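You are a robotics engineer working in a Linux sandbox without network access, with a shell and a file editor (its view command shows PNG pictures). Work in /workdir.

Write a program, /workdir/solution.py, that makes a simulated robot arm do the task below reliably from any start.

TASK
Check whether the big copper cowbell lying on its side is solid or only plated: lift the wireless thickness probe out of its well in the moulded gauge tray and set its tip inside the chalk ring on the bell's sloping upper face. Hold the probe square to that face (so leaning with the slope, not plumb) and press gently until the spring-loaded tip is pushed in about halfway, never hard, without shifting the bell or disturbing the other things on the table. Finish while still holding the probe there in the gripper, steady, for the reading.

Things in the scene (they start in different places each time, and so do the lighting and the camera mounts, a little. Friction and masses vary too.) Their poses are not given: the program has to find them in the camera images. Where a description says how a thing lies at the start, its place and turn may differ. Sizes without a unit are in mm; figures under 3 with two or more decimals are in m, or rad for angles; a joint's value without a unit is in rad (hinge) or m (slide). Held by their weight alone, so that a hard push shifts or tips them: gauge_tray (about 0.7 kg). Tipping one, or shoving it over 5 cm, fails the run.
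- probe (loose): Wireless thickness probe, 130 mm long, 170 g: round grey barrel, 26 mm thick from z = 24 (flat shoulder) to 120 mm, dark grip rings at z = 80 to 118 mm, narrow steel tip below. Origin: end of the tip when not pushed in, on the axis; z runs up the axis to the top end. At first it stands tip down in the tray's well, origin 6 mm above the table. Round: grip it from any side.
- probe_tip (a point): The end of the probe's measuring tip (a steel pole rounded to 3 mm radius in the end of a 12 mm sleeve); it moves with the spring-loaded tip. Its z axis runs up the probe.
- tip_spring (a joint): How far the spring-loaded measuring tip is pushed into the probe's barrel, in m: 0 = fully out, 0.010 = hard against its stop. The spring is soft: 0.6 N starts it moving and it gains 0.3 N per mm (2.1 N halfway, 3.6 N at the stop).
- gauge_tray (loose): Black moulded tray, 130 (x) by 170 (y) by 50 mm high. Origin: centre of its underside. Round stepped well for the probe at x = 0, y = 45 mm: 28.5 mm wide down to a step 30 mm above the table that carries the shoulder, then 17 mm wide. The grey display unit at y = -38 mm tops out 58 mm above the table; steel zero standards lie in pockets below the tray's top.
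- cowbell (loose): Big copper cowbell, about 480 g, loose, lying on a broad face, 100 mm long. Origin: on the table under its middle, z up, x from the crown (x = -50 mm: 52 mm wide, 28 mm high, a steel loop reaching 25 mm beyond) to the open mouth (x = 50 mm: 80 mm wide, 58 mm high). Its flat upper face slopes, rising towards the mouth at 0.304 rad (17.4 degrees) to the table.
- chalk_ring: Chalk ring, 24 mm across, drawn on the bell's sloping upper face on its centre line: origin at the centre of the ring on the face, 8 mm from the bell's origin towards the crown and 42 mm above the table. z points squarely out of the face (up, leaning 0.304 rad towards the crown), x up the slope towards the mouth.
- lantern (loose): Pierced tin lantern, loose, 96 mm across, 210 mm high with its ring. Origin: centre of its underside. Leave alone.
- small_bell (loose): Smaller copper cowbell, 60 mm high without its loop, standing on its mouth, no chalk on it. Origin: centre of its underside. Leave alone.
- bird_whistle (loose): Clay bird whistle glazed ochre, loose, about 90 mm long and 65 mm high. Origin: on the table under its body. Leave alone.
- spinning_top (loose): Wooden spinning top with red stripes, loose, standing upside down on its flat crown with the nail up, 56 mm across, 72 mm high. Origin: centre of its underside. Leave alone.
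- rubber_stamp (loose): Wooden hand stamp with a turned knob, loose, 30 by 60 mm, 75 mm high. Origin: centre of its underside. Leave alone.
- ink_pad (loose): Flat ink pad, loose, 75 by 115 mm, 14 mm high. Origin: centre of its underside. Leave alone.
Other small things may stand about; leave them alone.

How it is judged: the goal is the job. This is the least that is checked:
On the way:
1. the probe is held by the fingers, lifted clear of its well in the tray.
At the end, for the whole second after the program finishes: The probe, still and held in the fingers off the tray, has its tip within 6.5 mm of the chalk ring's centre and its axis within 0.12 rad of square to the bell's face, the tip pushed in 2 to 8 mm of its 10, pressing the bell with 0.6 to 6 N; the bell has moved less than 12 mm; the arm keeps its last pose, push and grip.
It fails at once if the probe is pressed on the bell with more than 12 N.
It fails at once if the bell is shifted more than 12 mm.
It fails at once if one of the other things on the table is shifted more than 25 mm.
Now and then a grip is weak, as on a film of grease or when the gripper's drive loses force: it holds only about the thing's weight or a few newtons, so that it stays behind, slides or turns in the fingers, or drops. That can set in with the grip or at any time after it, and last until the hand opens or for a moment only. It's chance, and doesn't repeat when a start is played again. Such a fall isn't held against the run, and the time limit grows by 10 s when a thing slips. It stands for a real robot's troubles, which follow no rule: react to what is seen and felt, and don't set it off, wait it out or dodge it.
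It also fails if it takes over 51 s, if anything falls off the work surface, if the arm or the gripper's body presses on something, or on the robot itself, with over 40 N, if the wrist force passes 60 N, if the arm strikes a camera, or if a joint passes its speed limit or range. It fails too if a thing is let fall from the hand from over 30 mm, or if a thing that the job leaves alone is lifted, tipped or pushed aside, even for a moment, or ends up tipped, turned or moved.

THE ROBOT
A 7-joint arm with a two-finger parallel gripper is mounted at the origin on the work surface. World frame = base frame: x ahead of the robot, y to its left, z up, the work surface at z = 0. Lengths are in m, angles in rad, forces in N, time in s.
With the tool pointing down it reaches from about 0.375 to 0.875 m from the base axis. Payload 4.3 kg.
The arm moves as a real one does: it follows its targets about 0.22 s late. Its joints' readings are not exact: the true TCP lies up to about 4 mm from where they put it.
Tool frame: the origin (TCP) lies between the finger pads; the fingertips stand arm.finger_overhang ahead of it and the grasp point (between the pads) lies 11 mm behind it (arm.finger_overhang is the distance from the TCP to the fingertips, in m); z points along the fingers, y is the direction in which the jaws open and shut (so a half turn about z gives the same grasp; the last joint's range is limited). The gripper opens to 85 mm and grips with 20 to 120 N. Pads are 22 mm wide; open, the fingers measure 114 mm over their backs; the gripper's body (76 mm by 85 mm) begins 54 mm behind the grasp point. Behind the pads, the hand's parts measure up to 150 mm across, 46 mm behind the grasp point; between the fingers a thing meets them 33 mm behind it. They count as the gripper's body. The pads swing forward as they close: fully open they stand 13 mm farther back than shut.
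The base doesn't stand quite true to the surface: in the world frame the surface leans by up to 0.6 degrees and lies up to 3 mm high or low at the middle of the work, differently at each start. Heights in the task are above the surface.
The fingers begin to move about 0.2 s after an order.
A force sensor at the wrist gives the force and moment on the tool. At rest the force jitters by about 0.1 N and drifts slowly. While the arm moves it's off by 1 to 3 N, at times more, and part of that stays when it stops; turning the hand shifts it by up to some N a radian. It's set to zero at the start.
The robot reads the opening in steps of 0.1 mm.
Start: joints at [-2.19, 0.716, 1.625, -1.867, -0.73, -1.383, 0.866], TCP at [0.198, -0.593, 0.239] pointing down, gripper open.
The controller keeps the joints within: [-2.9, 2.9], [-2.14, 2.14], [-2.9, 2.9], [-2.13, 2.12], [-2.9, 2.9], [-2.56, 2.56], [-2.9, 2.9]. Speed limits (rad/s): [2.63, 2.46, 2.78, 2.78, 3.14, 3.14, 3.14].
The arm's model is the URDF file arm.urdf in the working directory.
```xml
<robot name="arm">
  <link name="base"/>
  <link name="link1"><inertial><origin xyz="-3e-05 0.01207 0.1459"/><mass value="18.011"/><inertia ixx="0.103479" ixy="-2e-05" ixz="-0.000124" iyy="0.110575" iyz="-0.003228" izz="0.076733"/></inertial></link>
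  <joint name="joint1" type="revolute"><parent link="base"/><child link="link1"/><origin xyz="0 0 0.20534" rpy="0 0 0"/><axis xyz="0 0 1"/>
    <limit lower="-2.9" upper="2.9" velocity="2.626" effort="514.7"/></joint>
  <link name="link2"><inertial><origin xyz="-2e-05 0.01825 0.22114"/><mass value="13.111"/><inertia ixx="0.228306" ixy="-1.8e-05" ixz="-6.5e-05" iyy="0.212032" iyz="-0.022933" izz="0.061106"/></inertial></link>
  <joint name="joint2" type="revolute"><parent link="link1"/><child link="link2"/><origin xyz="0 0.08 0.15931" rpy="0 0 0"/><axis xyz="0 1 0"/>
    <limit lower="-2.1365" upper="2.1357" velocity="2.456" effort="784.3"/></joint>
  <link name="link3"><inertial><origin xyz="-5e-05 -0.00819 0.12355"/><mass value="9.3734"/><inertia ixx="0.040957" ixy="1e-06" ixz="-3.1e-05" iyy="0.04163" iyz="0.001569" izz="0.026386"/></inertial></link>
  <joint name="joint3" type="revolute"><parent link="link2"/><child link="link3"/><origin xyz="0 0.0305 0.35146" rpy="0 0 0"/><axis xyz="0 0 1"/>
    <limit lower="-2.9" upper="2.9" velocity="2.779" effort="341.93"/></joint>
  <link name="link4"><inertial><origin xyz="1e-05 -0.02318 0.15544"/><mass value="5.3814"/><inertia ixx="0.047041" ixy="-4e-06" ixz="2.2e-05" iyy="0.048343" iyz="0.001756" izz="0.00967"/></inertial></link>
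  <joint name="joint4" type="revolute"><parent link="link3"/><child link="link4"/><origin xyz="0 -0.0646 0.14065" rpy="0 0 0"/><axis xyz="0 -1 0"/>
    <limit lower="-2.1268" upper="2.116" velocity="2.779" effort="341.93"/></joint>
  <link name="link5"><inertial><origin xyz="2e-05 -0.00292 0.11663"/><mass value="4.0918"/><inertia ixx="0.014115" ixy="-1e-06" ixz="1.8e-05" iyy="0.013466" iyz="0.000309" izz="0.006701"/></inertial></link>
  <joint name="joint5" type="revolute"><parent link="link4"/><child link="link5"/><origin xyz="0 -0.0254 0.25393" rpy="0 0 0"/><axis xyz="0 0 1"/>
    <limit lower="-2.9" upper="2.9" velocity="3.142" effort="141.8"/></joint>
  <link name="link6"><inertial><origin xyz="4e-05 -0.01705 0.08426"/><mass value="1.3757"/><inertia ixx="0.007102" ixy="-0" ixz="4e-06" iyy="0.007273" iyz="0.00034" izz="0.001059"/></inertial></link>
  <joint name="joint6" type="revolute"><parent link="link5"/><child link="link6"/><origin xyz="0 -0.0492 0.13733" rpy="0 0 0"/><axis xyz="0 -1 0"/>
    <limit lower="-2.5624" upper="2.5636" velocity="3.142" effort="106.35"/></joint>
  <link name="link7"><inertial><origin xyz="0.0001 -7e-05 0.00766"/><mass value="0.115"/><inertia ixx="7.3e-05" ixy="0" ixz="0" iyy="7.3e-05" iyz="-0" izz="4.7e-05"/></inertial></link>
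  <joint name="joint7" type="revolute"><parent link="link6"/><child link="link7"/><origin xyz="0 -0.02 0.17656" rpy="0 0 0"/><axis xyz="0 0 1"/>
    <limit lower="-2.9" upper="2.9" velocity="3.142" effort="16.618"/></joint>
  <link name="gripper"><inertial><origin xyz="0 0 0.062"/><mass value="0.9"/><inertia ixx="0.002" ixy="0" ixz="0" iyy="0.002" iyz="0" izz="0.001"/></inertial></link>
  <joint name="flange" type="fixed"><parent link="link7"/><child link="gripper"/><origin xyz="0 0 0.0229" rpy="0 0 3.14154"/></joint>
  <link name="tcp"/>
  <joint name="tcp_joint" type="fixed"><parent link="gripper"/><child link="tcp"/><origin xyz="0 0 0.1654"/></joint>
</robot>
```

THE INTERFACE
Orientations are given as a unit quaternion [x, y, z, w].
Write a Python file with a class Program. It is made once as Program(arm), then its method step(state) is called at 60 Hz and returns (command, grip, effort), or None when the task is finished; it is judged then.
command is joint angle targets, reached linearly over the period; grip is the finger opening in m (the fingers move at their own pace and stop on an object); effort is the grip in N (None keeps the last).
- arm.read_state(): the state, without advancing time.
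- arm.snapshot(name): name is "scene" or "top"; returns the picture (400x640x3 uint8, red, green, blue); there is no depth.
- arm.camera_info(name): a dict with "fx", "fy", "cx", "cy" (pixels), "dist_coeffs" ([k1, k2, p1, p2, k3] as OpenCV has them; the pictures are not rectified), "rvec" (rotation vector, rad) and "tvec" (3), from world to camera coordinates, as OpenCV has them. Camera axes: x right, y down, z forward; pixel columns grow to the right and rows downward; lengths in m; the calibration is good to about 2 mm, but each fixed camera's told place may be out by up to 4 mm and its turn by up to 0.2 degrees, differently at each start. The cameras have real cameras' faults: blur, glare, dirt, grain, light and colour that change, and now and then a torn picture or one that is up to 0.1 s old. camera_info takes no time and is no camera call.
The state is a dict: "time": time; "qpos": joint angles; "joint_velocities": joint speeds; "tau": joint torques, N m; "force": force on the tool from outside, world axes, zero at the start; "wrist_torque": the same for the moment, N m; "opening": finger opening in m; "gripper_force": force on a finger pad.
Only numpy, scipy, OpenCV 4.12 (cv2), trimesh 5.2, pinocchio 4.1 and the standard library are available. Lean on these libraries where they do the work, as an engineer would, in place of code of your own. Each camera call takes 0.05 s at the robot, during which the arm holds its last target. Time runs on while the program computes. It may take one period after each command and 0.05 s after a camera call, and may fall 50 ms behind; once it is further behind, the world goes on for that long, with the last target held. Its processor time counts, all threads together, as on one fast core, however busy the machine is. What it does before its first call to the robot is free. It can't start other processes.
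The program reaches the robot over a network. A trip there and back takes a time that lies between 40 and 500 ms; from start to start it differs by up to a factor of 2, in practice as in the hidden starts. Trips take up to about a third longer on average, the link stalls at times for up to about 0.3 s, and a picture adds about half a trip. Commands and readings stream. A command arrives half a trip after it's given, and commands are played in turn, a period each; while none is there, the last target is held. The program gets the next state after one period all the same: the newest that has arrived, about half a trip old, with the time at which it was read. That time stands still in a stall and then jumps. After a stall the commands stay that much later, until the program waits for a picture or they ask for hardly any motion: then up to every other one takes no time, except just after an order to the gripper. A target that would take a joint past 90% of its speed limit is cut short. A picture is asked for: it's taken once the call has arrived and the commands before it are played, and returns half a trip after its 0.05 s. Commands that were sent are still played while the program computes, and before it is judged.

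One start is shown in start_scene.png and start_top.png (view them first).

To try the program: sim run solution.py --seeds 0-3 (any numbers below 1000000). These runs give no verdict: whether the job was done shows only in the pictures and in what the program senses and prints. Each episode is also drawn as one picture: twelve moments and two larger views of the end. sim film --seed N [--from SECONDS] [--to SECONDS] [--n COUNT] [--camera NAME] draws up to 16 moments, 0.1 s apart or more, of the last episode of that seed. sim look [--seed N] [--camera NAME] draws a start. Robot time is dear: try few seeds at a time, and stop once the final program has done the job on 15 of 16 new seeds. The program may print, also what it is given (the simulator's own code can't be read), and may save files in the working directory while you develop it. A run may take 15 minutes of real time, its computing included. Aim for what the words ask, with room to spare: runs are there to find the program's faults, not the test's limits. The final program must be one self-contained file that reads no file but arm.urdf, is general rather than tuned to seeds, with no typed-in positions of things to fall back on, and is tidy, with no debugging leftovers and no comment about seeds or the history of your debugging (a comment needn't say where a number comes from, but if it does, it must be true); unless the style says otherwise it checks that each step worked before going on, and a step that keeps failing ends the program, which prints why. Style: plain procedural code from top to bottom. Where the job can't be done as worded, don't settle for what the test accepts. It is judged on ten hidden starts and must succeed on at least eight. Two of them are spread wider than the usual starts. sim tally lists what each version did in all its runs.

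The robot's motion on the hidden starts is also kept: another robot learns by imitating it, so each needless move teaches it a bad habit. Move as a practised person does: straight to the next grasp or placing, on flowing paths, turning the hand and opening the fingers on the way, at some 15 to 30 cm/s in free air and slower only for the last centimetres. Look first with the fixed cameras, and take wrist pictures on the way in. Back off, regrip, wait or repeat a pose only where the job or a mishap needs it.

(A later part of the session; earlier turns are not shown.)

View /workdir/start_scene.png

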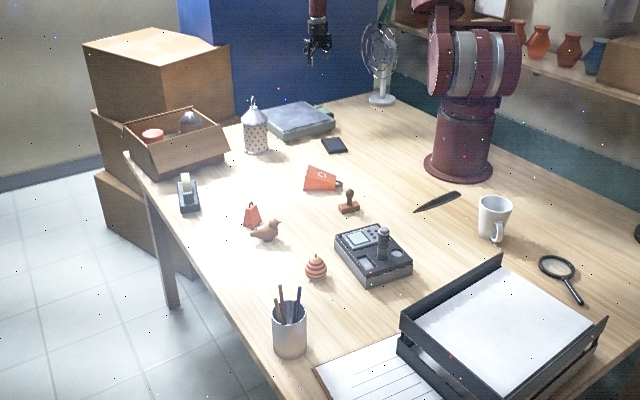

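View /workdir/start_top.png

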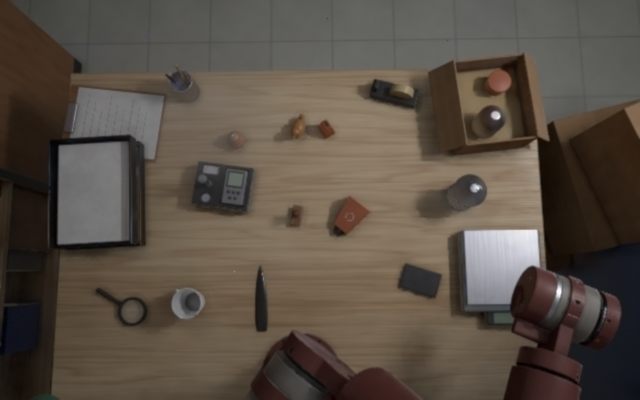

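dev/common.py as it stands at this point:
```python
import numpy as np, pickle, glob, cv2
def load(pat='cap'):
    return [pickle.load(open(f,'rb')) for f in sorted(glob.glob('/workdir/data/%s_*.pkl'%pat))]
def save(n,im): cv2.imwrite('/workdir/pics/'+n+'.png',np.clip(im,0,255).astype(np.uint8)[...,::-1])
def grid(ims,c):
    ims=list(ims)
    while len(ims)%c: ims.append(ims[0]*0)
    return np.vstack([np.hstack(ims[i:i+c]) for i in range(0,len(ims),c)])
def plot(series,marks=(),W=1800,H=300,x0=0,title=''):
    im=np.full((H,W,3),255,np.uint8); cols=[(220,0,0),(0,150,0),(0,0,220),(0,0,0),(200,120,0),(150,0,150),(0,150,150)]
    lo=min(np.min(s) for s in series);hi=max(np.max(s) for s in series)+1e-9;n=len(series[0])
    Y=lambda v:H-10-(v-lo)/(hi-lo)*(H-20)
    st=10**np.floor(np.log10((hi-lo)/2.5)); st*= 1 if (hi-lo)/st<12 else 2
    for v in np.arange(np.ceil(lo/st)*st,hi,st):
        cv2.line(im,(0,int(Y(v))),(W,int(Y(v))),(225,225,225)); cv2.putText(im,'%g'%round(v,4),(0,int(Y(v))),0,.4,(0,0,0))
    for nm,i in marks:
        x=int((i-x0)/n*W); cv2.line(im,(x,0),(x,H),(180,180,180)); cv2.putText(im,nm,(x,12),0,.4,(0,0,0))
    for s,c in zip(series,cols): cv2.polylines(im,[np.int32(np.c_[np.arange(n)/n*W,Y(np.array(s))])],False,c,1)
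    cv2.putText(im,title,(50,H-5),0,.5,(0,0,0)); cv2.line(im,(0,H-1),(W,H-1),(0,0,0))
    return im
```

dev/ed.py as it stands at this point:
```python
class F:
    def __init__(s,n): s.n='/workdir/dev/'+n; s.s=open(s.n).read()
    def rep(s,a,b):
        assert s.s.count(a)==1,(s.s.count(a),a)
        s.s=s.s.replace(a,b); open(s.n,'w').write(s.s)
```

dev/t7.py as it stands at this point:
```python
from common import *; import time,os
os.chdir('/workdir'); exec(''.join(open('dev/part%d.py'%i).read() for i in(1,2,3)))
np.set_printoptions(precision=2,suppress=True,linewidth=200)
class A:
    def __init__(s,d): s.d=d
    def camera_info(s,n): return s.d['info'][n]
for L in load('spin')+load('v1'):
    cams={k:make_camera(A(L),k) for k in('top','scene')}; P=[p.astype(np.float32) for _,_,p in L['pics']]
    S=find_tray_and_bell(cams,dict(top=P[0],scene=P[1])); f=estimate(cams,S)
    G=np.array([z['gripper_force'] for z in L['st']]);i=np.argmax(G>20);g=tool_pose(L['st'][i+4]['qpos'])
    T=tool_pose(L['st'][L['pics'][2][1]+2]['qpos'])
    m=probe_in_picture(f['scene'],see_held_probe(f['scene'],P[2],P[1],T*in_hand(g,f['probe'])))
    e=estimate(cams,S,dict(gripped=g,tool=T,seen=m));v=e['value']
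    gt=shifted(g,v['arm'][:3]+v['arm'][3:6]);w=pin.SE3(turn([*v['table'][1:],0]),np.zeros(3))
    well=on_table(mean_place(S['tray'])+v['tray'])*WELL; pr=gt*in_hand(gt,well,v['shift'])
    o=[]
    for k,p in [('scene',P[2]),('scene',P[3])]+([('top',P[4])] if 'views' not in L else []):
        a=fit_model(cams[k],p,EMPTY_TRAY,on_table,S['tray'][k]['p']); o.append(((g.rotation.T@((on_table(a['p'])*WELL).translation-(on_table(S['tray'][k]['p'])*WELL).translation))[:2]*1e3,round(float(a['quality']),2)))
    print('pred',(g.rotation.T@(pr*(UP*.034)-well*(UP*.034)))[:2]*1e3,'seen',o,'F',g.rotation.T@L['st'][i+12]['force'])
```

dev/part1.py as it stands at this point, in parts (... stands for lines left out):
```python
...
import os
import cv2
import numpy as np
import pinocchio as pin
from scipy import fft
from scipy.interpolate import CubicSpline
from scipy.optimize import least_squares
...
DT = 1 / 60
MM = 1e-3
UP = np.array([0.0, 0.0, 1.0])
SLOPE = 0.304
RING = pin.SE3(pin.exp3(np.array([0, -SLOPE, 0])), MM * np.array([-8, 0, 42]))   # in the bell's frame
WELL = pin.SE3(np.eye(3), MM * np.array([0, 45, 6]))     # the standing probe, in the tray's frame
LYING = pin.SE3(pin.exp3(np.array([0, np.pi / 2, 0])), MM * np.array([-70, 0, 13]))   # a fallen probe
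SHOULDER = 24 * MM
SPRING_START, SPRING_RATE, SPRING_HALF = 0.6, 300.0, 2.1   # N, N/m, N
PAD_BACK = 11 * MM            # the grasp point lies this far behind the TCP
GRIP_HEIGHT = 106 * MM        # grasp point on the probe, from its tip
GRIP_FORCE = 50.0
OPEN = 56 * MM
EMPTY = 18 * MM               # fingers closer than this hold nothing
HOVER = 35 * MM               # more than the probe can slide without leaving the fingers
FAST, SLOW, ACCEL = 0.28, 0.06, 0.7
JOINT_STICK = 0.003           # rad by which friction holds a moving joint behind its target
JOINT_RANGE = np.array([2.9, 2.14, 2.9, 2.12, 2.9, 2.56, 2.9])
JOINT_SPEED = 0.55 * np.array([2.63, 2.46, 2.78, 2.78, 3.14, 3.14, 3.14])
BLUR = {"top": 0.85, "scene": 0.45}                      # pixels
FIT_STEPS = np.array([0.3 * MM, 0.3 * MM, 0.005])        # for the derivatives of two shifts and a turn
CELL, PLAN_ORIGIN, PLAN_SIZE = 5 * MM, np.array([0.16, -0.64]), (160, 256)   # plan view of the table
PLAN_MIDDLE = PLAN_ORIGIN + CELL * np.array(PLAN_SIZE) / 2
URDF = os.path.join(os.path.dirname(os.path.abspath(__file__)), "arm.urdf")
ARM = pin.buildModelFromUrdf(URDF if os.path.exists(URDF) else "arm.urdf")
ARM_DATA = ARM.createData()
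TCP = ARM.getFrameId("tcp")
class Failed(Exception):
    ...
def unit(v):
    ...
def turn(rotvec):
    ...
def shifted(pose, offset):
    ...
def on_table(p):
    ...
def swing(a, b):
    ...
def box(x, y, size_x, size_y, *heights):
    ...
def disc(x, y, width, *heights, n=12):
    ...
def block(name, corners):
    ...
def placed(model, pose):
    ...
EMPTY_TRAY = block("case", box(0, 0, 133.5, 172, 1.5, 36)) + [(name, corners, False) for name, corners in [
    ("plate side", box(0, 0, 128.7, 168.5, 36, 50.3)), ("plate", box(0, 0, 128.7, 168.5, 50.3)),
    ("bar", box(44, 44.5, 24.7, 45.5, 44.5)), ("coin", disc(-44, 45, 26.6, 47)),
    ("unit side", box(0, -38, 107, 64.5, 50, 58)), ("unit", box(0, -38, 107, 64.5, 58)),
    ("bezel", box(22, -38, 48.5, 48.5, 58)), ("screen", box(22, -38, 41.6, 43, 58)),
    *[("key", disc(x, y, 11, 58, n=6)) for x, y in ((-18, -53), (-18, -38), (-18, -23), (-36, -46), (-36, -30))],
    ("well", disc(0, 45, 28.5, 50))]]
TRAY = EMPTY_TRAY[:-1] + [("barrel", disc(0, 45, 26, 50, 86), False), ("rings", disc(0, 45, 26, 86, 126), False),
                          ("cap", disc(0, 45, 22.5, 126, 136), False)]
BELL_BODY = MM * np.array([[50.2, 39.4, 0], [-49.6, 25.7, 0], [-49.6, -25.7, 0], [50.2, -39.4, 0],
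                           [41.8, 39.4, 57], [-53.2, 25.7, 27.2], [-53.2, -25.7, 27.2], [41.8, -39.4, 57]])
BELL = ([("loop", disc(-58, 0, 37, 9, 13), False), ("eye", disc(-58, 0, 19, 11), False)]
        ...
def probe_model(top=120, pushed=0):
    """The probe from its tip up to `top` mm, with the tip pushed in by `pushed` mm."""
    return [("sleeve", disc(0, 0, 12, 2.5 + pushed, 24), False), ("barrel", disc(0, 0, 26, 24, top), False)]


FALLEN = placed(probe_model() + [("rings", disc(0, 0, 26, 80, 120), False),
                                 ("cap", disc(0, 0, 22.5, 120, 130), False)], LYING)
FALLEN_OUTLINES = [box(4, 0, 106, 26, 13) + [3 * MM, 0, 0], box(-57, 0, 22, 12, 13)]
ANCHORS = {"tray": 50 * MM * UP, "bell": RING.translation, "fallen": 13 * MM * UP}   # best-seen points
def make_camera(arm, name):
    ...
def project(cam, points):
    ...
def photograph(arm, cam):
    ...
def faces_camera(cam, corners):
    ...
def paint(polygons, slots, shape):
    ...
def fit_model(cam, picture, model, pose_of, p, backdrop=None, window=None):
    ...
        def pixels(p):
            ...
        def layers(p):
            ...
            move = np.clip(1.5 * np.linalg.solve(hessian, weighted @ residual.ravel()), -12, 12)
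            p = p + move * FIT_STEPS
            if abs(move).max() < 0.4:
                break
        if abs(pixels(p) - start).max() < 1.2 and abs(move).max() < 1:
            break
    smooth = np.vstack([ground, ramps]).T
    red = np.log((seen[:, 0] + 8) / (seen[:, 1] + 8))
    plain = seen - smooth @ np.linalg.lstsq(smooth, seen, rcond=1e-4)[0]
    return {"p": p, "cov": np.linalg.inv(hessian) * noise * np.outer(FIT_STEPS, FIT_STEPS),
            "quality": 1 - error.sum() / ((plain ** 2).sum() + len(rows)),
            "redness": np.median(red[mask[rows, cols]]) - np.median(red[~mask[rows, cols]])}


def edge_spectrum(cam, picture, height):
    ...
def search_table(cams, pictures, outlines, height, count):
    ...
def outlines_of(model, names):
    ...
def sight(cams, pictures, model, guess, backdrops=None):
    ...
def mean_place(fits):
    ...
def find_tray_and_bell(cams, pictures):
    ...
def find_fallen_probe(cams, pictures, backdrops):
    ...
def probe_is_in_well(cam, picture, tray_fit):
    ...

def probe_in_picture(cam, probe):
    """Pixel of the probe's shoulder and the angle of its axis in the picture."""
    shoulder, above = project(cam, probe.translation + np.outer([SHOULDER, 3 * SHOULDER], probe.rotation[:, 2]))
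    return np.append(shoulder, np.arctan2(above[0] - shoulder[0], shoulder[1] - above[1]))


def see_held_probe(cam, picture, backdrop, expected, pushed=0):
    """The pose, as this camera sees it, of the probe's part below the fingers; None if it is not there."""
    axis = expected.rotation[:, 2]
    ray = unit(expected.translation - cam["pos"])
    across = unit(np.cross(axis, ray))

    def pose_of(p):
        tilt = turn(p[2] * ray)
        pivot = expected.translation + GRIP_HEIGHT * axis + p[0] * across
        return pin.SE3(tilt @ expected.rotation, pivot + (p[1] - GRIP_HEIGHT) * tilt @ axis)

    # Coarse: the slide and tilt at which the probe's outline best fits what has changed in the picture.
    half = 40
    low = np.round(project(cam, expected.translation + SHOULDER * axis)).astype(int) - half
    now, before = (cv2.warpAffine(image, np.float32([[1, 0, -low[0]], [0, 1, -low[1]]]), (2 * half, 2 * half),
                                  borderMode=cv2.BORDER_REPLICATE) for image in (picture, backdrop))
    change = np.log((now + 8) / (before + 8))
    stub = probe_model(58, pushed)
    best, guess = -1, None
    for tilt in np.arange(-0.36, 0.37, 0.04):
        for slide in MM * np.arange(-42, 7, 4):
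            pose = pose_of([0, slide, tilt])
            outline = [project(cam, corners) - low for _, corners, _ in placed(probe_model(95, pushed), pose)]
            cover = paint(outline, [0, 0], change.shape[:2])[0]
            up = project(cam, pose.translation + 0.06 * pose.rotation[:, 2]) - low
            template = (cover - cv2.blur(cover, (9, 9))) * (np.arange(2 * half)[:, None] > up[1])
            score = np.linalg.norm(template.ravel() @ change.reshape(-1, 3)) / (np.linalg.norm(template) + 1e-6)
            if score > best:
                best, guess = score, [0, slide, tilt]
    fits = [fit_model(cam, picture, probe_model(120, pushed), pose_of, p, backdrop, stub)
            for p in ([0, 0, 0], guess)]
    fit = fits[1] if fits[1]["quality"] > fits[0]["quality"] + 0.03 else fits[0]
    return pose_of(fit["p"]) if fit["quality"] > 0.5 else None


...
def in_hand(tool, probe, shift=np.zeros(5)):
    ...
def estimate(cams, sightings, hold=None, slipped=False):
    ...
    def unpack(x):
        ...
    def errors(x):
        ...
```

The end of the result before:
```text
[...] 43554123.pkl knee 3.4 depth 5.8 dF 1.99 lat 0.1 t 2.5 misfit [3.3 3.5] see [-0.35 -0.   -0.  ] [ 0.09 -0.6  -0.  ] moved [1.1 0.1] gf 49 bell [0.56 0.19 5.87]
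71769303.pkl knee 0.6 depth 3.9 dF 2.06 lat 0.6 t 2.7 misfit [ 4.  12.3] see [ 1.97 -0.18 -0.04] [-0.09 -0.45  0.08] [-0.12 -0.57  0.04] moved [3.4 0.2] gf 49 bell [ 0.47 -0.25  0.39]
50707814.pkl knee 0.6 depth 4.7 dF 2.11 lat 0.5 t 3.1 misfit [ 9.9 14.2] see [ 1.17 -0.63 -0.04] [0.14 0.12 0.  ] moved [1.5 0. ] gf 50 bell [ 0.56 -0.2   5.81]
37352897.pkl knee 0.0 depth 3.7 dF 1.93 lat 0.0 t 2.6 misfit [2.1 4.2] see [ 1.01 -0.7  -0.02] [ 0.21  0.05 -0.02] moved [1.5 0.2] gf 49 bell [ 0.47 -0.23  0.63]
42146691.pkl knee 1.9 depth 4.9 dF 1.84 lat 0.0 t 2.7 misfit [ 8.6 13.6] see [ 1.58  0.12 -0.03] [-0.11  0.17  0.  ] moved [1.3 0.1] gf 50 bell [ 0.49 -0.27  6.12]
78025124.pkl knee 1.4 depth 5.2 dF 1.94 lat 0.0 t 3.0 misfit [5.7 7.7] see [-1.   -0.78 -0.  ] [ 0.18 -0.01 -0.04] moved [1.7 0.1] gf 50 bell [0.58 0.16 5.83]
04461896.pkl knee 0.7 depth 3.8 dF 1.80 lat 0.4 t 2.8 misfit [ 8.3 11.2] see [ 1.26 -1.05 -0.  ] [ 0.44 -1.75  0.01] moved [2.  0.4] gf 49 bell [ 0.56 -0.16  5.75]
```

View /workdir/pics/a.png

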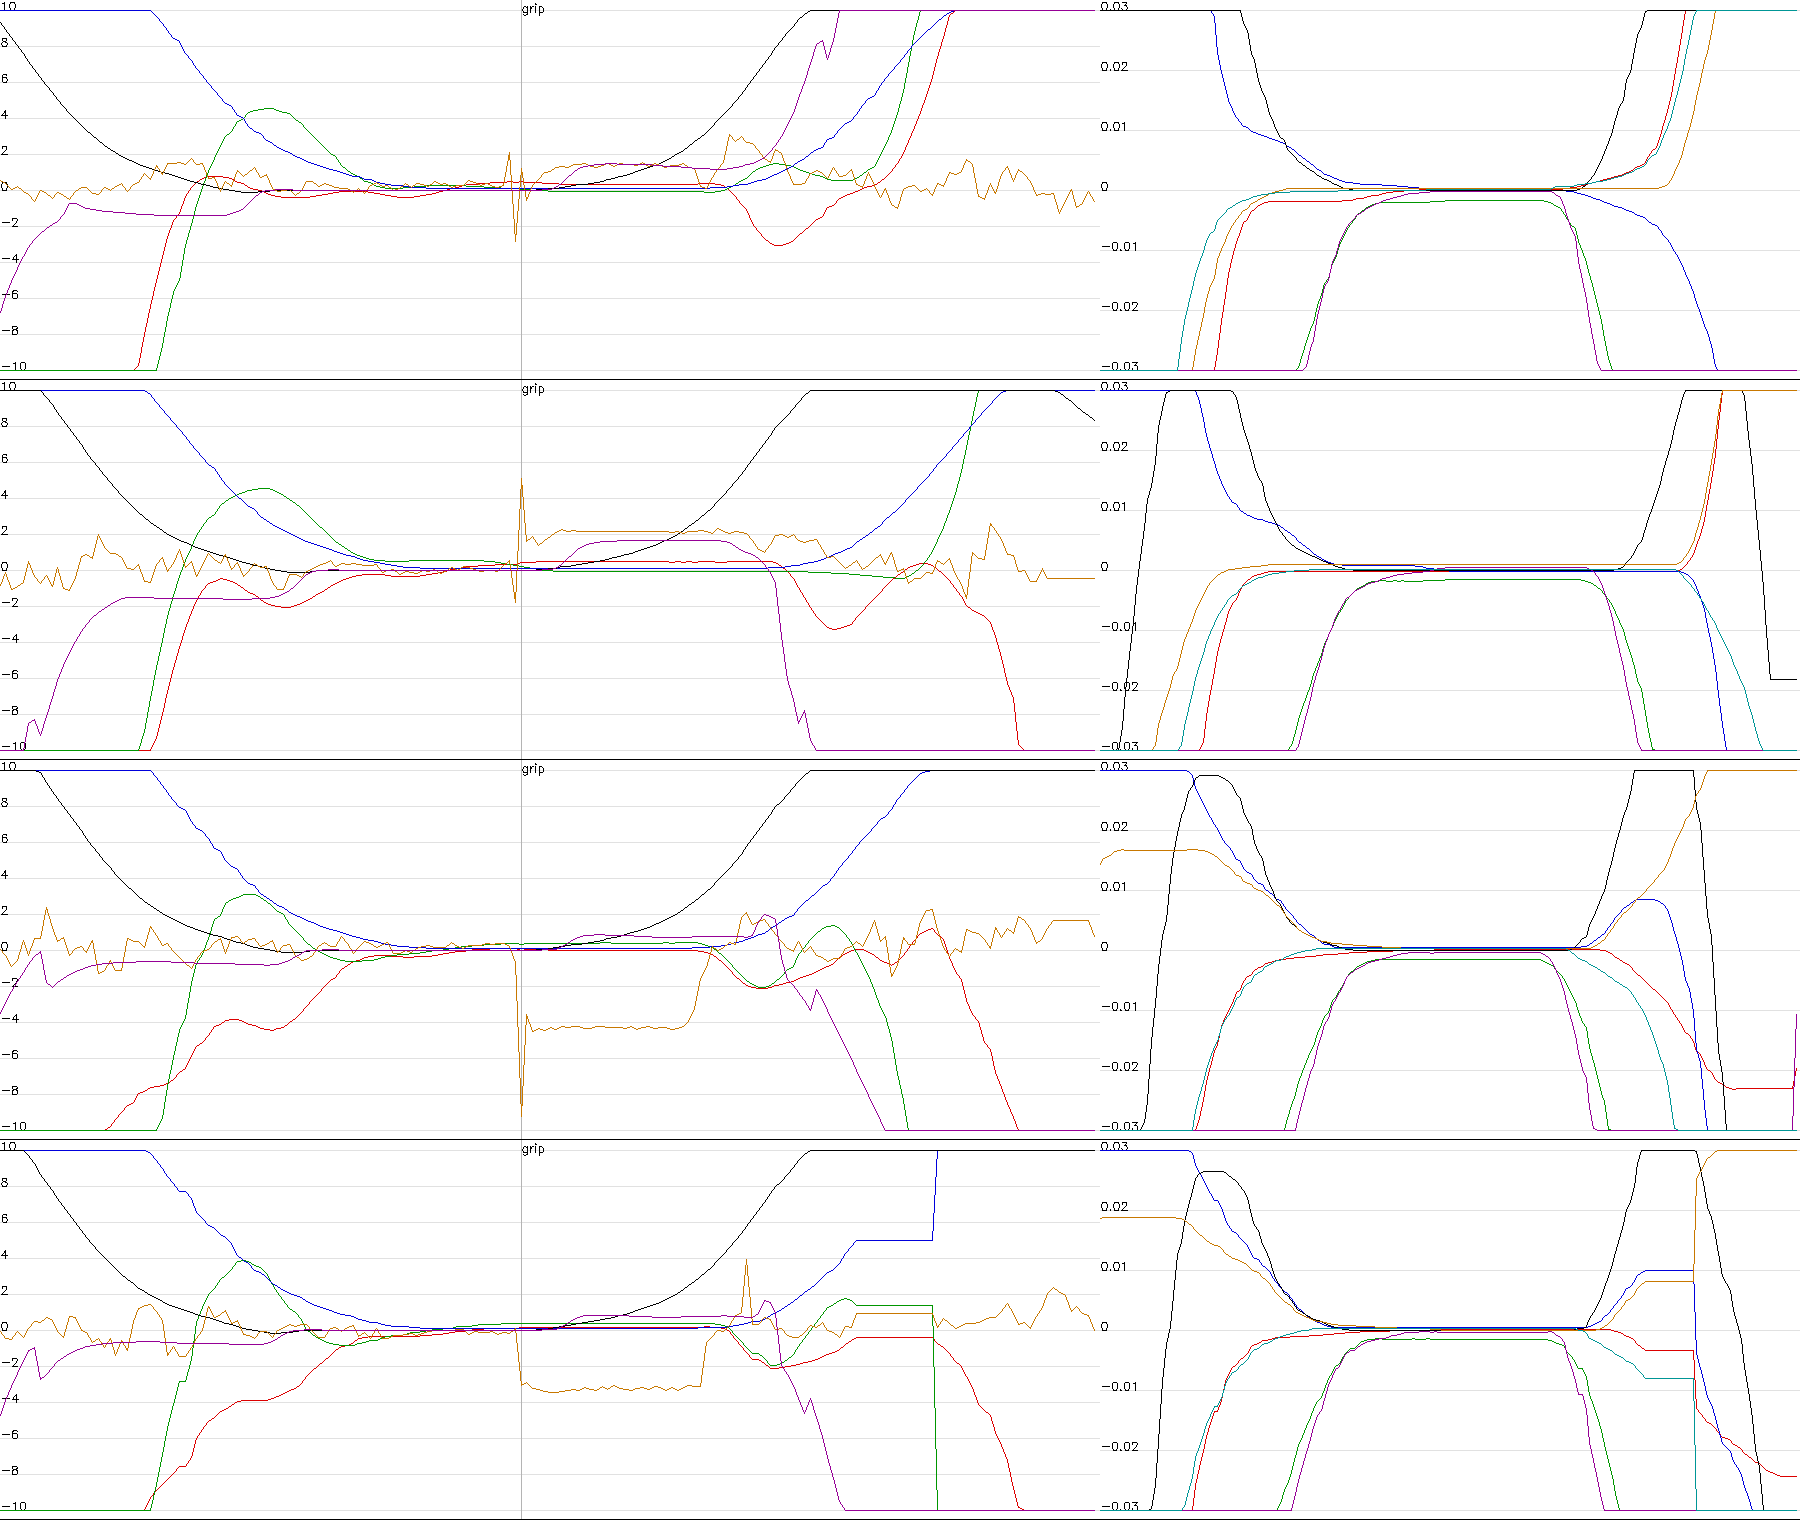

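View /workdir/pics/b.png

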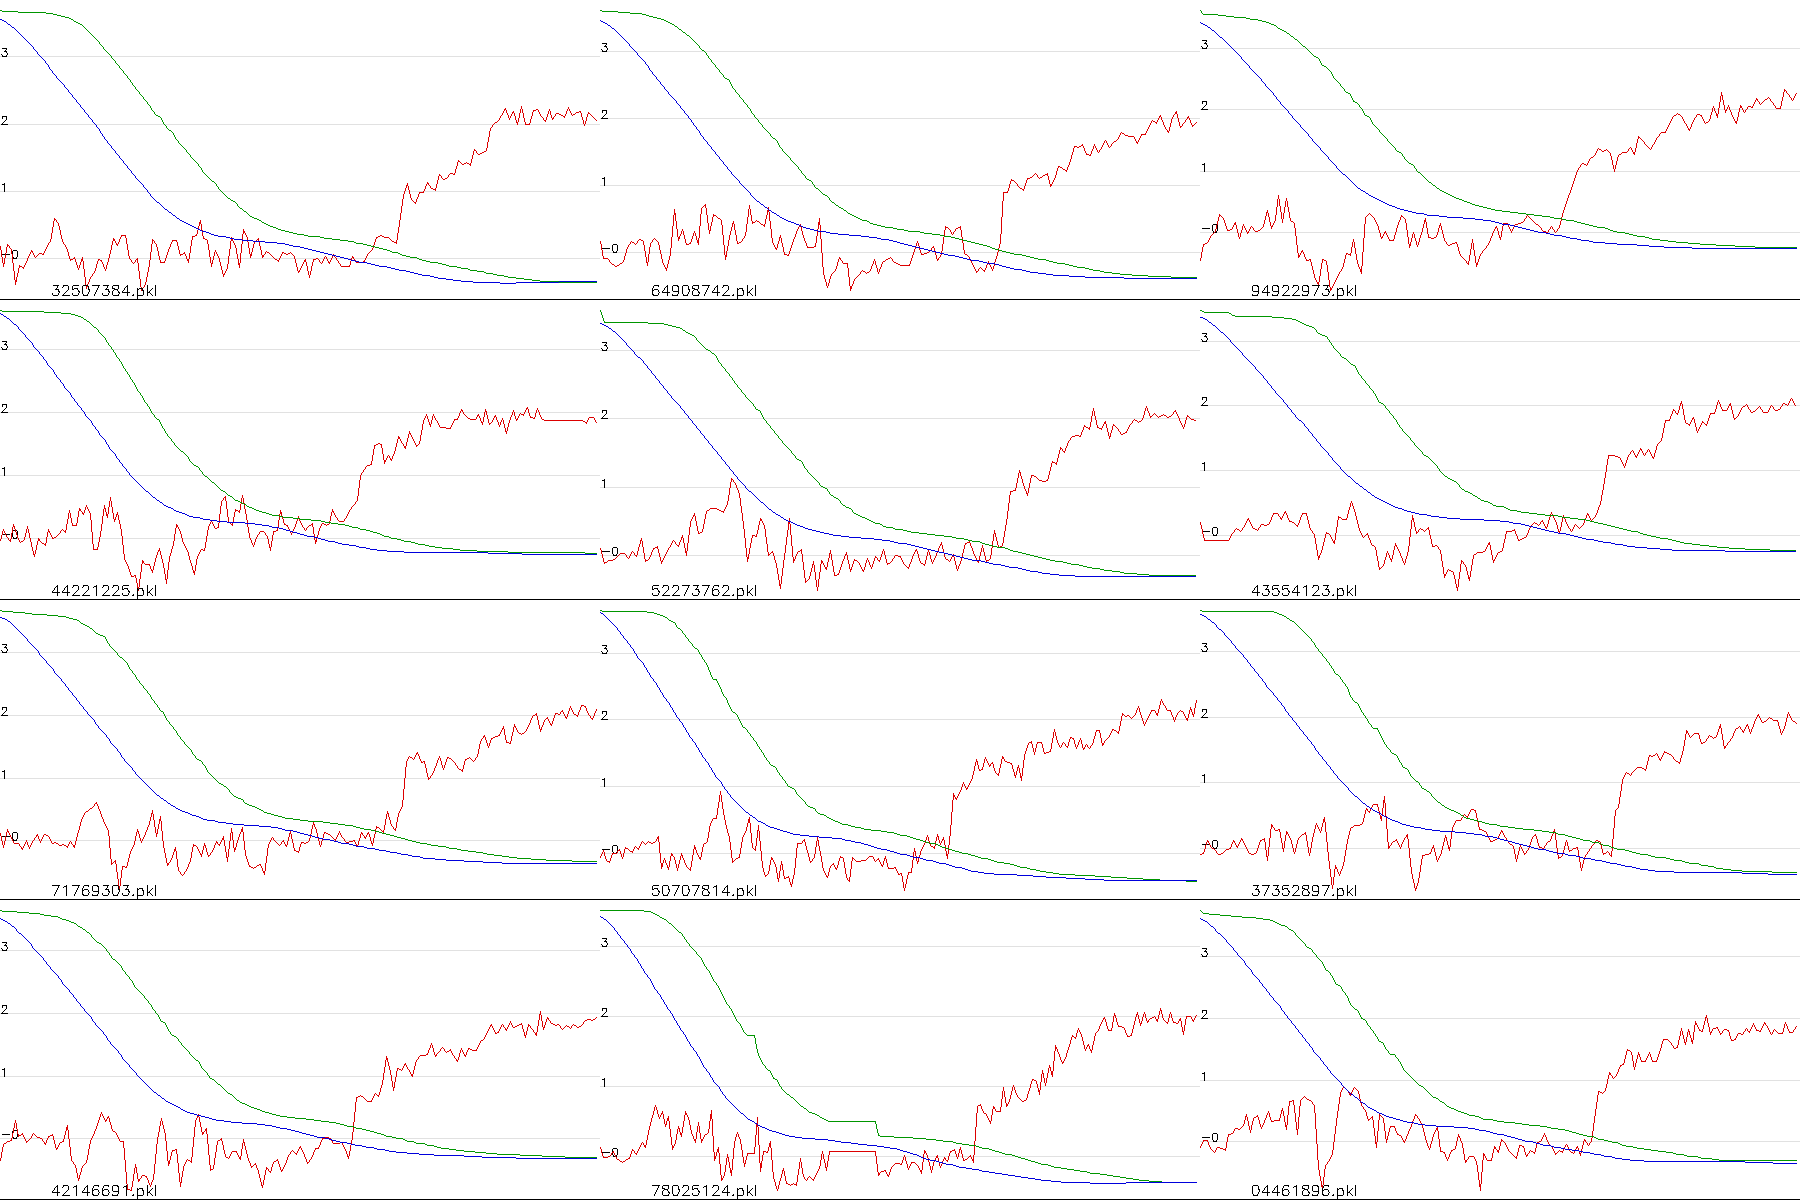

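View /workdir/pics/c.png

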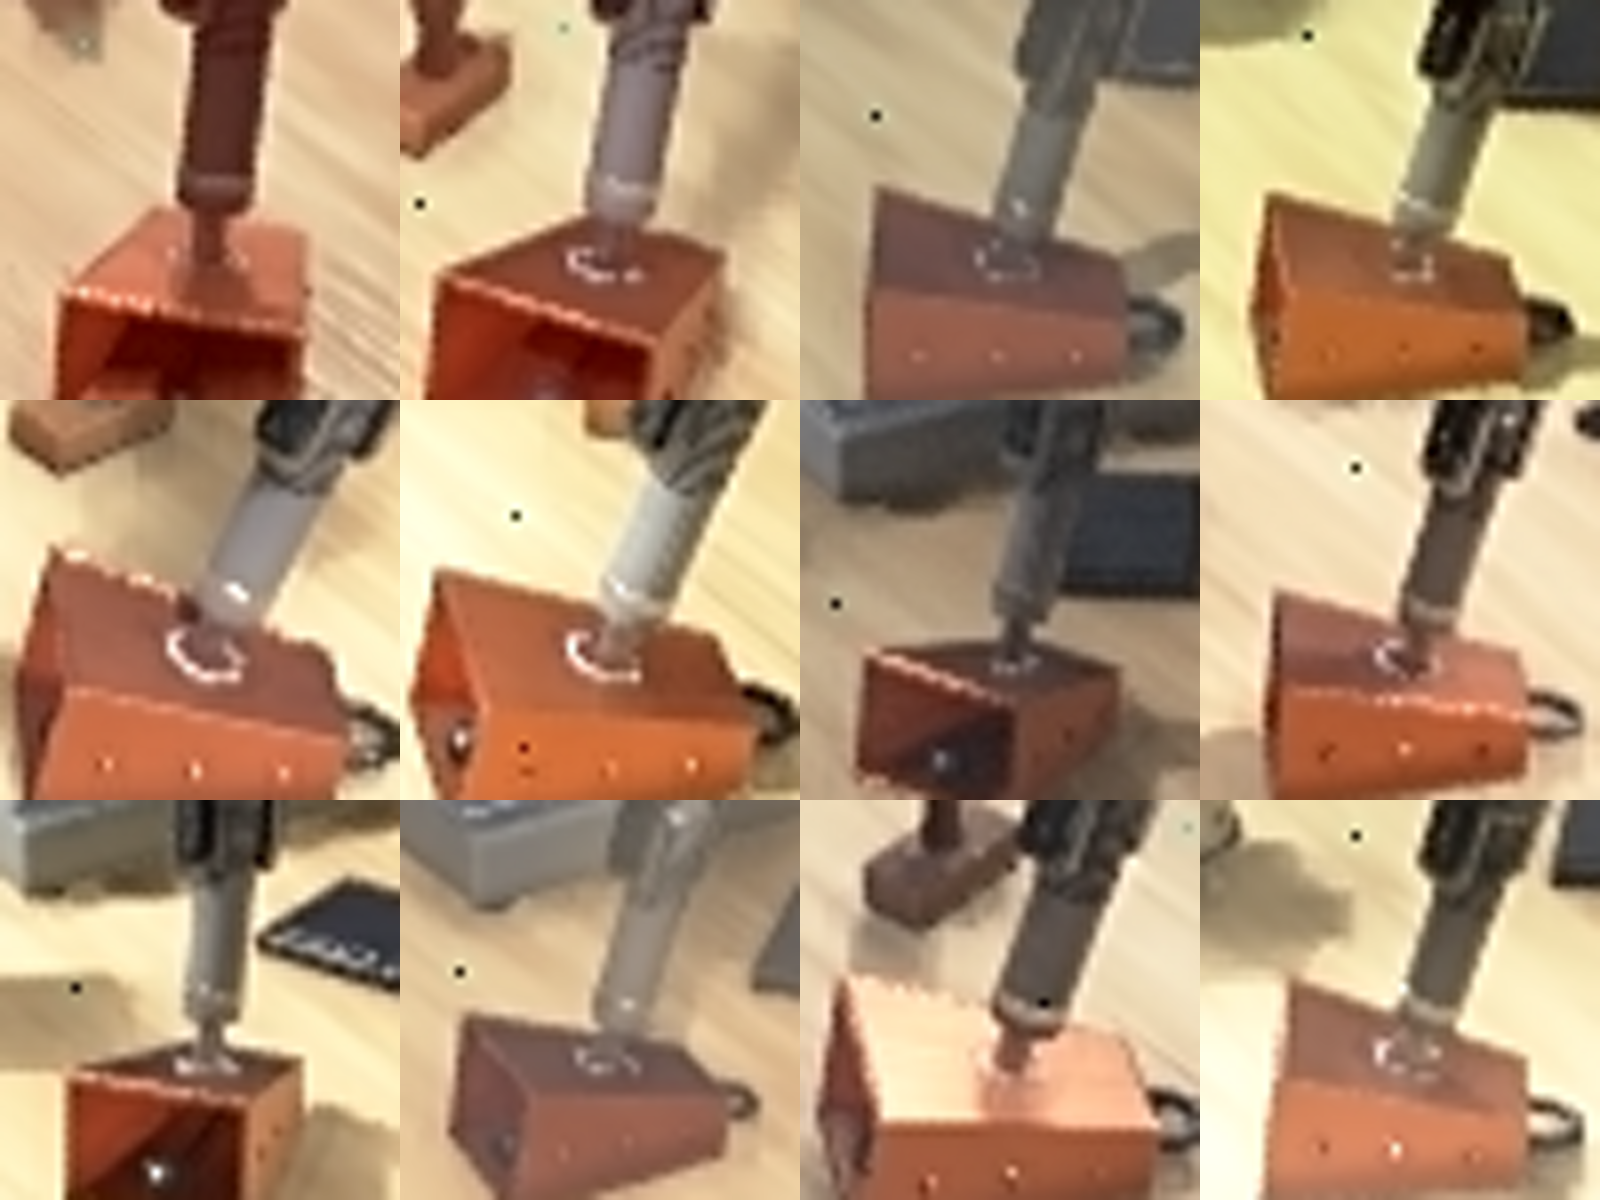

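```bash
cd /workdir/dev; cat > t8.py <<'E'
from common import *; import os,sys
os.chdir('/workdir'); exec(''.join(open('dev/part%d.py'%i).read() for i in(1,2,3)))
np.set_printoptions(precision=2,suppress=True,linewidth=220)
C=[]
for L in load('r1'):
    p=L['press'][-1];cam=L['est'][0]['scene'];B=L['pics'][1][2].astype(np.float32);P=L['pics'][2][2].astype(np.float32)
    e=tool_pose(L['st'][p['i']]['qpos'])*pin.SE3(p['held']);e=shifted(e,L['est'][0]['ring'][:3,3]-L['est'][-1]['ring'][:3,3])
    axis=e.rotation[:,2];ray=unit(e.translation-cam['pos']);ac=unit(np.cross(axis,ray))
    def pose_of(p):
        t=turn(p[2]*ray);return pin.SE3(t@e.rotation,e.translation+GRIP_HEIGHT*axis+p[0]*ac+(p[1]-GRIP_HEIGHT)*t@axis)
    o=[]
    for top in(46,52,58,64):
        f=fit_model(cam,P,probe_model(),pose_of,[0,0,0],B,probe_model(top));o.append(np.append(probe_in_picture(cam,pose_of(f['p']))-probe_in_picture(cam,e),f['quality'])*[1,1,100,1])
    print(*o)
    u,v=project(cam,e.translation).astype(int);im=cv2.resize(P[v-40:v+10,u-20:u+30],None,fx=8,fy=8,interpolation=cv2.INTER_NEAREST)
    for _,c,_ in placed(probe_model(58),pose_of(f['p'])): cv2.polylines(im,[cv2.convexHull(np.int32((project(cam,c)-[u-20,v-40]+.5)*8))],True,(0,255,0))
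    C.append(im)
save('c',grid(C,4))
E
OMP_NUM_THREADS=1 python t8.py
```

View /workdir/pics/c.png

```text
[-0.07 -0.21 -0.23  0.93] [-0.08 -0.2  -0.07  0.94] [-0.09 -0.19  0.27  0.94] [-0.1  -0.18  0.7   0.94]
[-0.01 -0.    0.34  0.91] [-0.01 -0.    0.46  0.91] [-0.01 -0.01  0.6   0.91] [-0.01 -0.    0.48  0.91]
[-0.1   0.16 -0.86  0.91] [-0.12  0.19 -0.71  0.91] [-0.12  0.21 -0.57  0.9 ] [-0.14  0.23 -0.55  0.88]
[-0.05 -0.08  1.73  0.84] [-0.05 -0.08  1.41  0.83] [-0.06 -0.07  1.27  0.76] [-0.07 -0.06  1.25  0.72]
[-0.3  -0.78  2.77  0.34] [-0.31 -0.77  2.9   0.38] [-0.33 -0.74  1.94  0.43] [-0.31 -0.79  1.94  0.45]
[ 0.1  -0.02 -0.33  0.73] [ 0.09 -0.02 -0.25  0.76] [ 0.07 -0.03 -0.23  0.73] [ 0.07 -0.04 -0.2   0.57]
[ 0.09  0.04 -3.07  0.57] [ 0.08  0.05 -3.61  0.59] [ 0.12  0.06 -1.94  0.6 ] [ 0.12  0.11 -1.44  0.63]
[ 0.02  0.07 -0.22  0.85] [0.14 0.19 1.01 0.87] [ 0.02  0.08 -0.32  0.87] [ 0.02  0.08 -0.16  0.88]
[ 0.33 -0.06 -0.33  0.87] [ 0.31 -0.05 -0.76  0.87] [ 0.29 -0.05 -0.83  0.85] [ 0.3  -0.01 -0.7   0.79]
[-0.02  0.16  0.6   0.76] [-0.04  0.15  0.16  0.77] [-0.05  0.14 -0.9   0.75] [-0.07  0.14 -1.29  0.69]
[-0.03 -0.18 -1.89  0.78] [-0.01 -0.18 -1.12  0.81] [-0.03 -0.17 -0.66  0.82] [-0.04 -0.17  0.37  0.84]
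[ 0.05 -0.19 -0.54  0.78] [ 0.07 -0.2   0.06  0.8 ] [ 0.06 -0.19 -0.    0.83] [ 0.03 -0.2  -0.06  0.84]
```

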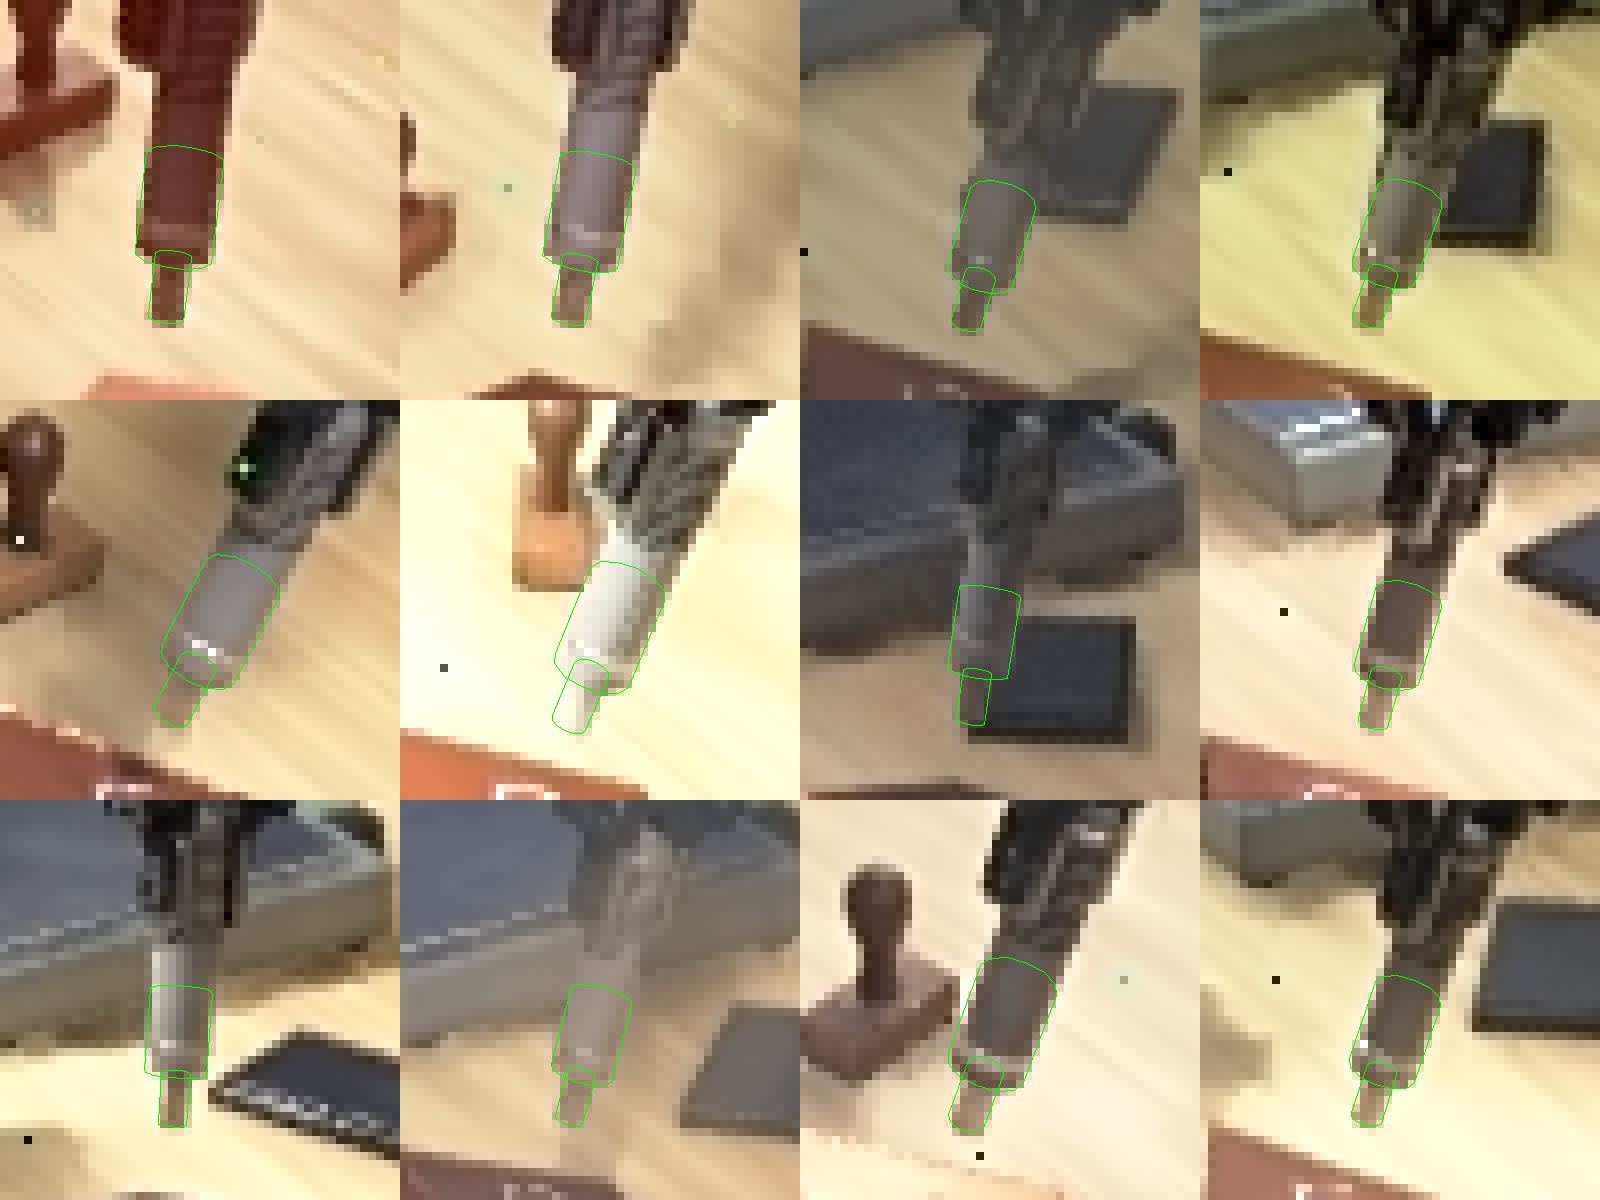

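```bash
cd /workdir/dev; python - <<'E'
from ed import F
a=F('part1.py')
a.rep('''    return [("sleeve", disc(0, 0, 12, 2.5 + pushed, 24), False), ("barrel", disc(0, 0, 26, 24, top), False)]
''','''    return [("sleeve", disc(0, 0, 12, 2.5 + pushed, 24), False), ("collar", disc(0, 0, 26, 24, 32), False),
            ("barrel", disc(0, 0, 26, 32, top), False)]
''')
a.rep('paint(outline, [0, 0], change.shape[:2])','paint(outline, [0] * len(outline), change.shape[:2])')
a.rep('''    change = np.log((now + 8) / (before + 8))
''','''    change = favour_hue(np.log((now + 8) / (before + 8)))
''')
a.rep('''    fits = [fit_model(cam, picture, probe_model(120''','''    picture = favour_hue(picture)
    fits = [fit_model(cam, picture, probe_model(120''')
a.rep('def see_held_probe','''def favour_hue(picture):
    """Play down brightness, which shadows and glints upset, against hue."""
    return cv2.transform(picture, np.eye(3) - HUE / 3)


def see_held_probe''')
a.rep('''    red = np.log((seen[:, 0] + 8) / (seen[:, 1] + 8))
''','''    red = (seen[:, 0] - seen[:, 1]) / (abs(seen[:, :2]).mean(1) + 8)
''')
E
cat > t9.py <<'E'
from common import *; import os,sys,time
os.chdir('/workdir'); exec(''.join(open('dev/part%d.py'%i).read() for i in(1,2,3)))
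np.set_printoptions(precision=2,suppress=True,linewidth=220)
_f=fit_model;Q=[]
def fit_model(*a,**k): r=_f(*a,**k);Q.append(r['quality']);return r
for HUE in(0,.5,.7):
  rng=np.random.default_rng(0);bad=0;print(HUE)
  for L in load('r1'):
    p=L['press'][-1];cam=L['est'][0]['scene'];B=L['pics'][1][2].astype(np.float32);P=L['pics'][2][2].astype(np.float32);E=L['pics'][-1][2].astype(np.float32)
    T=tool_pose(L['st'][p['i']]['qpos']);o=L['est'][0]['ring'][:3,3]-L['est'][-1]['ring'][:3,3];e=shifted(T*pin.SE3(p['held']),o)
    e2=shifted(tool_pose(L['st'][-1]['qpos'])*pin.SE3(p['held']),o)
    d=lambda s,e:np.full(3,9.) if s is None else (probe_in_picture(cam,s)-probe_in_picture(cam,e))*[1,1,100]
    r=d(see_held_probe(cam,P,B,e),e);q=max(Q[-2:]);r2=d(see_held_probe(cam,E,B,e2,5),e2);q2=max(Q[-2:]);n=0
    for k in range(6):
        w=shifted(T*in_hand(T,T*pin.SE3(p['held']),np.array([rng.normal()*.002,0,rng.uniform(0,.025),rng.uniform(-.3,.3),0])),o+rng.normal(size=3)*.002)
        n+=(abs(d(see_held_probe(cam,P,B,w),e)-r)>[.5,.7,3]).any()
    print(r,'%.2f'%q,r2,'%.2f'%q2,'miss',n)
E
OMP_NUM_THREADS=1 python t9.py
```

```text
0
[-0.08 -0.16  0.25] 0.94 [-0.12 -0.47  1.3 ] 0.94 miss 2
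[-0.01 -0.01  0.62] 0.91 [0.15 0.02 0.11] 0.83 miss 0
[-0.09  0.1  -0.42] 0.91 [-0.15  0.49 -1.29] 0.86 miss 0
[-0.02 -0.09  1.27] 0.77 [-0.2   0.09 -0.17] 0.85 miss 6
[-0.44 -0.61  2.03] 0.56 [-1.58  0.6   6.38] 0.56 miss 1
[ 0.09 -0.03 -0.33] 0.74 [ 0.05 -0.57  0.01] 0.69 miss 4
[ 0.12  0.06 -1.81] 0.62 [ 0.   -0.58  8.4 ] 0.84 miss 4
[ 0.11  0.13 -0.61] 0.87 [0.14 0.16 0.09] 0.84 miss 5
[ 0.3  -0.11 -0.8 ] 0.88 [ 0.19  0.02 -1.66] 0.86 miss 0
[-0.03  0.14 -0.5 ] 0.76 [-0.08  0.35 -0.49] 0.78 miss 3
[-0.02 -0.17 -0.76] 0.83 [ 0.15  0.   -2.98] 0.84 miss 4
[ 0.04 -0.19  0.01] 0.82 [ 0.33 -1.56  1.53] 0.77 miss 6
0.5
[-0.09 -0.16  0.36] 0.94 [-0.13 -0.47  1.36] 0.94 miss 1
[-0.01 -0.01  0.66] 0.91 [0.13 0.04 0.15] 0.83 miss 0
[-0.11  0.15 -0.48] 0.90 [-0.12  0.4  -1.51] 0.86 miss 0
[-0.01 -0.08  1.27] 0.77 [-0.18  0.08 -0.25] 0.85 miss 4
[-0.44 -0.63  1.86] 0.63 [-1.57  0.63  5.56] 0.56 miss 2
[ 0.1  -0.01 -0.29] 0.74 [ 0.05 -0.56 -0.04] 0.70 miss 4
[ 0.1   0.04 -1.49] 0.61 [-0.03 -0.56  7.49] 0.85 miss 5
[ 0.1   0.12 -0.8 ] 0.87 [ 0.14  0.17 -0.05] 0.84 miss 5
[ 0.3  -0.09 -0.87] 0.87 [ 0.19  0.03 -1.67] 0.87 miss 0
[-0.04  0.14 -0.47] 0.78 [-0.1   0.46 -0.81] 0.77 miss 3
[-0.02 -0.15 -0.77] 0.83 [ 0.14  0.02 -2.79] 0.84 miss 4
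[-0.   -0.21 -0.01] 0.81 [ 0.39 -1.53  1.07] 0.78 miss 6
0.7
[-0.11 -0.19  0.63] 0.93 [-0.15 -0.48  1.5 ] 0.93 miss 1
[-0.   -0.01  0.64] 0.90 [0.1  0.09 0.27] 0.82 miss 0
[-0.13  0.18 -0.39] 0.89 [-0.11  0.39 -1.67] 0.84 miss 0
[ 0.02 -0.04  1.51] 0.78 [-0.18  0.08 -0.24] 0.84 miss 4
[-0.44 -0.63  1.93] 0.68 [-0.56 -0.98  3.34] 0.57 miss 4
[ 0.08 -0.01  0.06] 0.74 [ 0.05 -0.53 -0.1 ] 0.71 miss 6
[ 0.11 -0.14 -1.64] 0.56 [-0.14 -0.51  1.66] 0.83 miss 4
[ 0.11  0.11 -1.08] 0.87 [ 0.14  0.13 -0.14] 0.83 miss 5
[ 0.3  -0.07 -0.95] 0.86 [ 0.2   0.04 -1.72] 0.86 miss 0
[-0.04  0.14 -0.27] 0.77 [-0.08  0.4  -0.95] 0.76 miss 0
[-0.02 -0.13 -0.8 ] 0.82 [ 0.12  0.04 -2.51] 0.84 miss 4
[ 0.04 -0.17  0.05] 0.82 [ 0.44 -1.53  0.87] 0.78 miss 6
```

```bash
cd /workdir/dev; python - <<'E'
from ed import F
a=F('part1.py')
s=a.s;i=s.index('    # Coarse: the slide');j=s.index('    fit = fits[1] if')
a.rep(s[i:j],'''    # Coarse: the slide and tilt at which the probe's outline best fits what has changed below the fingers.
    size = (80, 48)
    low = np.round(project(cam, expected.translation + 65 * MM * axis)).astype(int) - [size[0] // 2, 0]
    now, before = (cv2.warpAffine(image, np.float32([[1, 0, -low[0]], [0, 1, -low[1]]]), size,
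                                  borderMode=cv2.BORDER_REPLICATE) for image in (picture, backdrop))
    change = favour_hue(np.log((now + 8) / (before + 8))).reshape(-1, 3)
    model = probe_model(130, pushed)

    def match(p):
        outline = [project(cam, corners) - low for _, corners, _ in placed(model, pose_of(p))]
        cover = paint(outline, [0] * len(outline), size[::-1])[0]
        template = (cover - cv2.blur(cover, (13, 1))).ravel()
        return np.linalg.norm(template @ change) / (np.linalg.norm(template) + 1e-6)

    guess = max(([0, slide * MM, tilt] for slide in range(-40, 7, 5) for tilt in np.arange(-0.36, 0.37, 0.045)),
                key=match)
    fits = [fit_model(cam, favour_hue(picture), model, pose_of, p, backdrop, probe_model(58, pushed))
            for p in ([0, 0, 0], guess)]
''')
a.rep('HUE / 3','0.2')
E
sed -i 's/for HUE in(0,.5,.7)/for HUE in(0,)/; s/rng.uniform(0,.025)/rng.uniform(0,.015)/' t9.py; OMP_NUM_THREADS=1 python t9.py
```

```text
0
[-0.1  -0.17  0.44] 0.94 [-0.14 -0.47  1.4 ] 0.93 miss 1
[-0.   -0.01  0.65] 0.91 [0.12 0.06 0.19] 0.82 miss 0
[-0.11  0.16 -0.44] 0.89 [-0.13  0.43 -1.56] 0.85 miss 0
[ 0.   -0.07  1.34] 0.77 [-0.18  0.08 -0.27] 0.83 miss 4
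[-0.43 -0.59  1.5 ] 0.65 [-1.6   0.63  5.33] 0.59 miss 1
[ 0.1  -0.01 -0.25] 0.74 [ 0.05 -0.56 -0.06] 0.70 miss 2
[ 0.11 -0.   -1.53] 0.58 [-0.08 -0.53  5.44] 0.84 miss 1
[ 0.12  0.12 -0.91] 0.87 [0.14 0.15 0.02] 0.84 miss 0
[ 0.3  -0.08 -0.9 ] 0.86 [ 0.19  0.04 -1.69] 0.87 miss 2
[-0.04  0.14 -0.37] 0.77 [-0.09  0.44 -0.89] 0.77 miss 0
[-0.02 -0.15 -0.78] 0.82 [ 0.13  0.03 -2.68] 0.83 miss 0
[ 0.03 -0.19  0.02] 0.82 [-0.46  0.79  1.2 ] 0.74 miss 0
```

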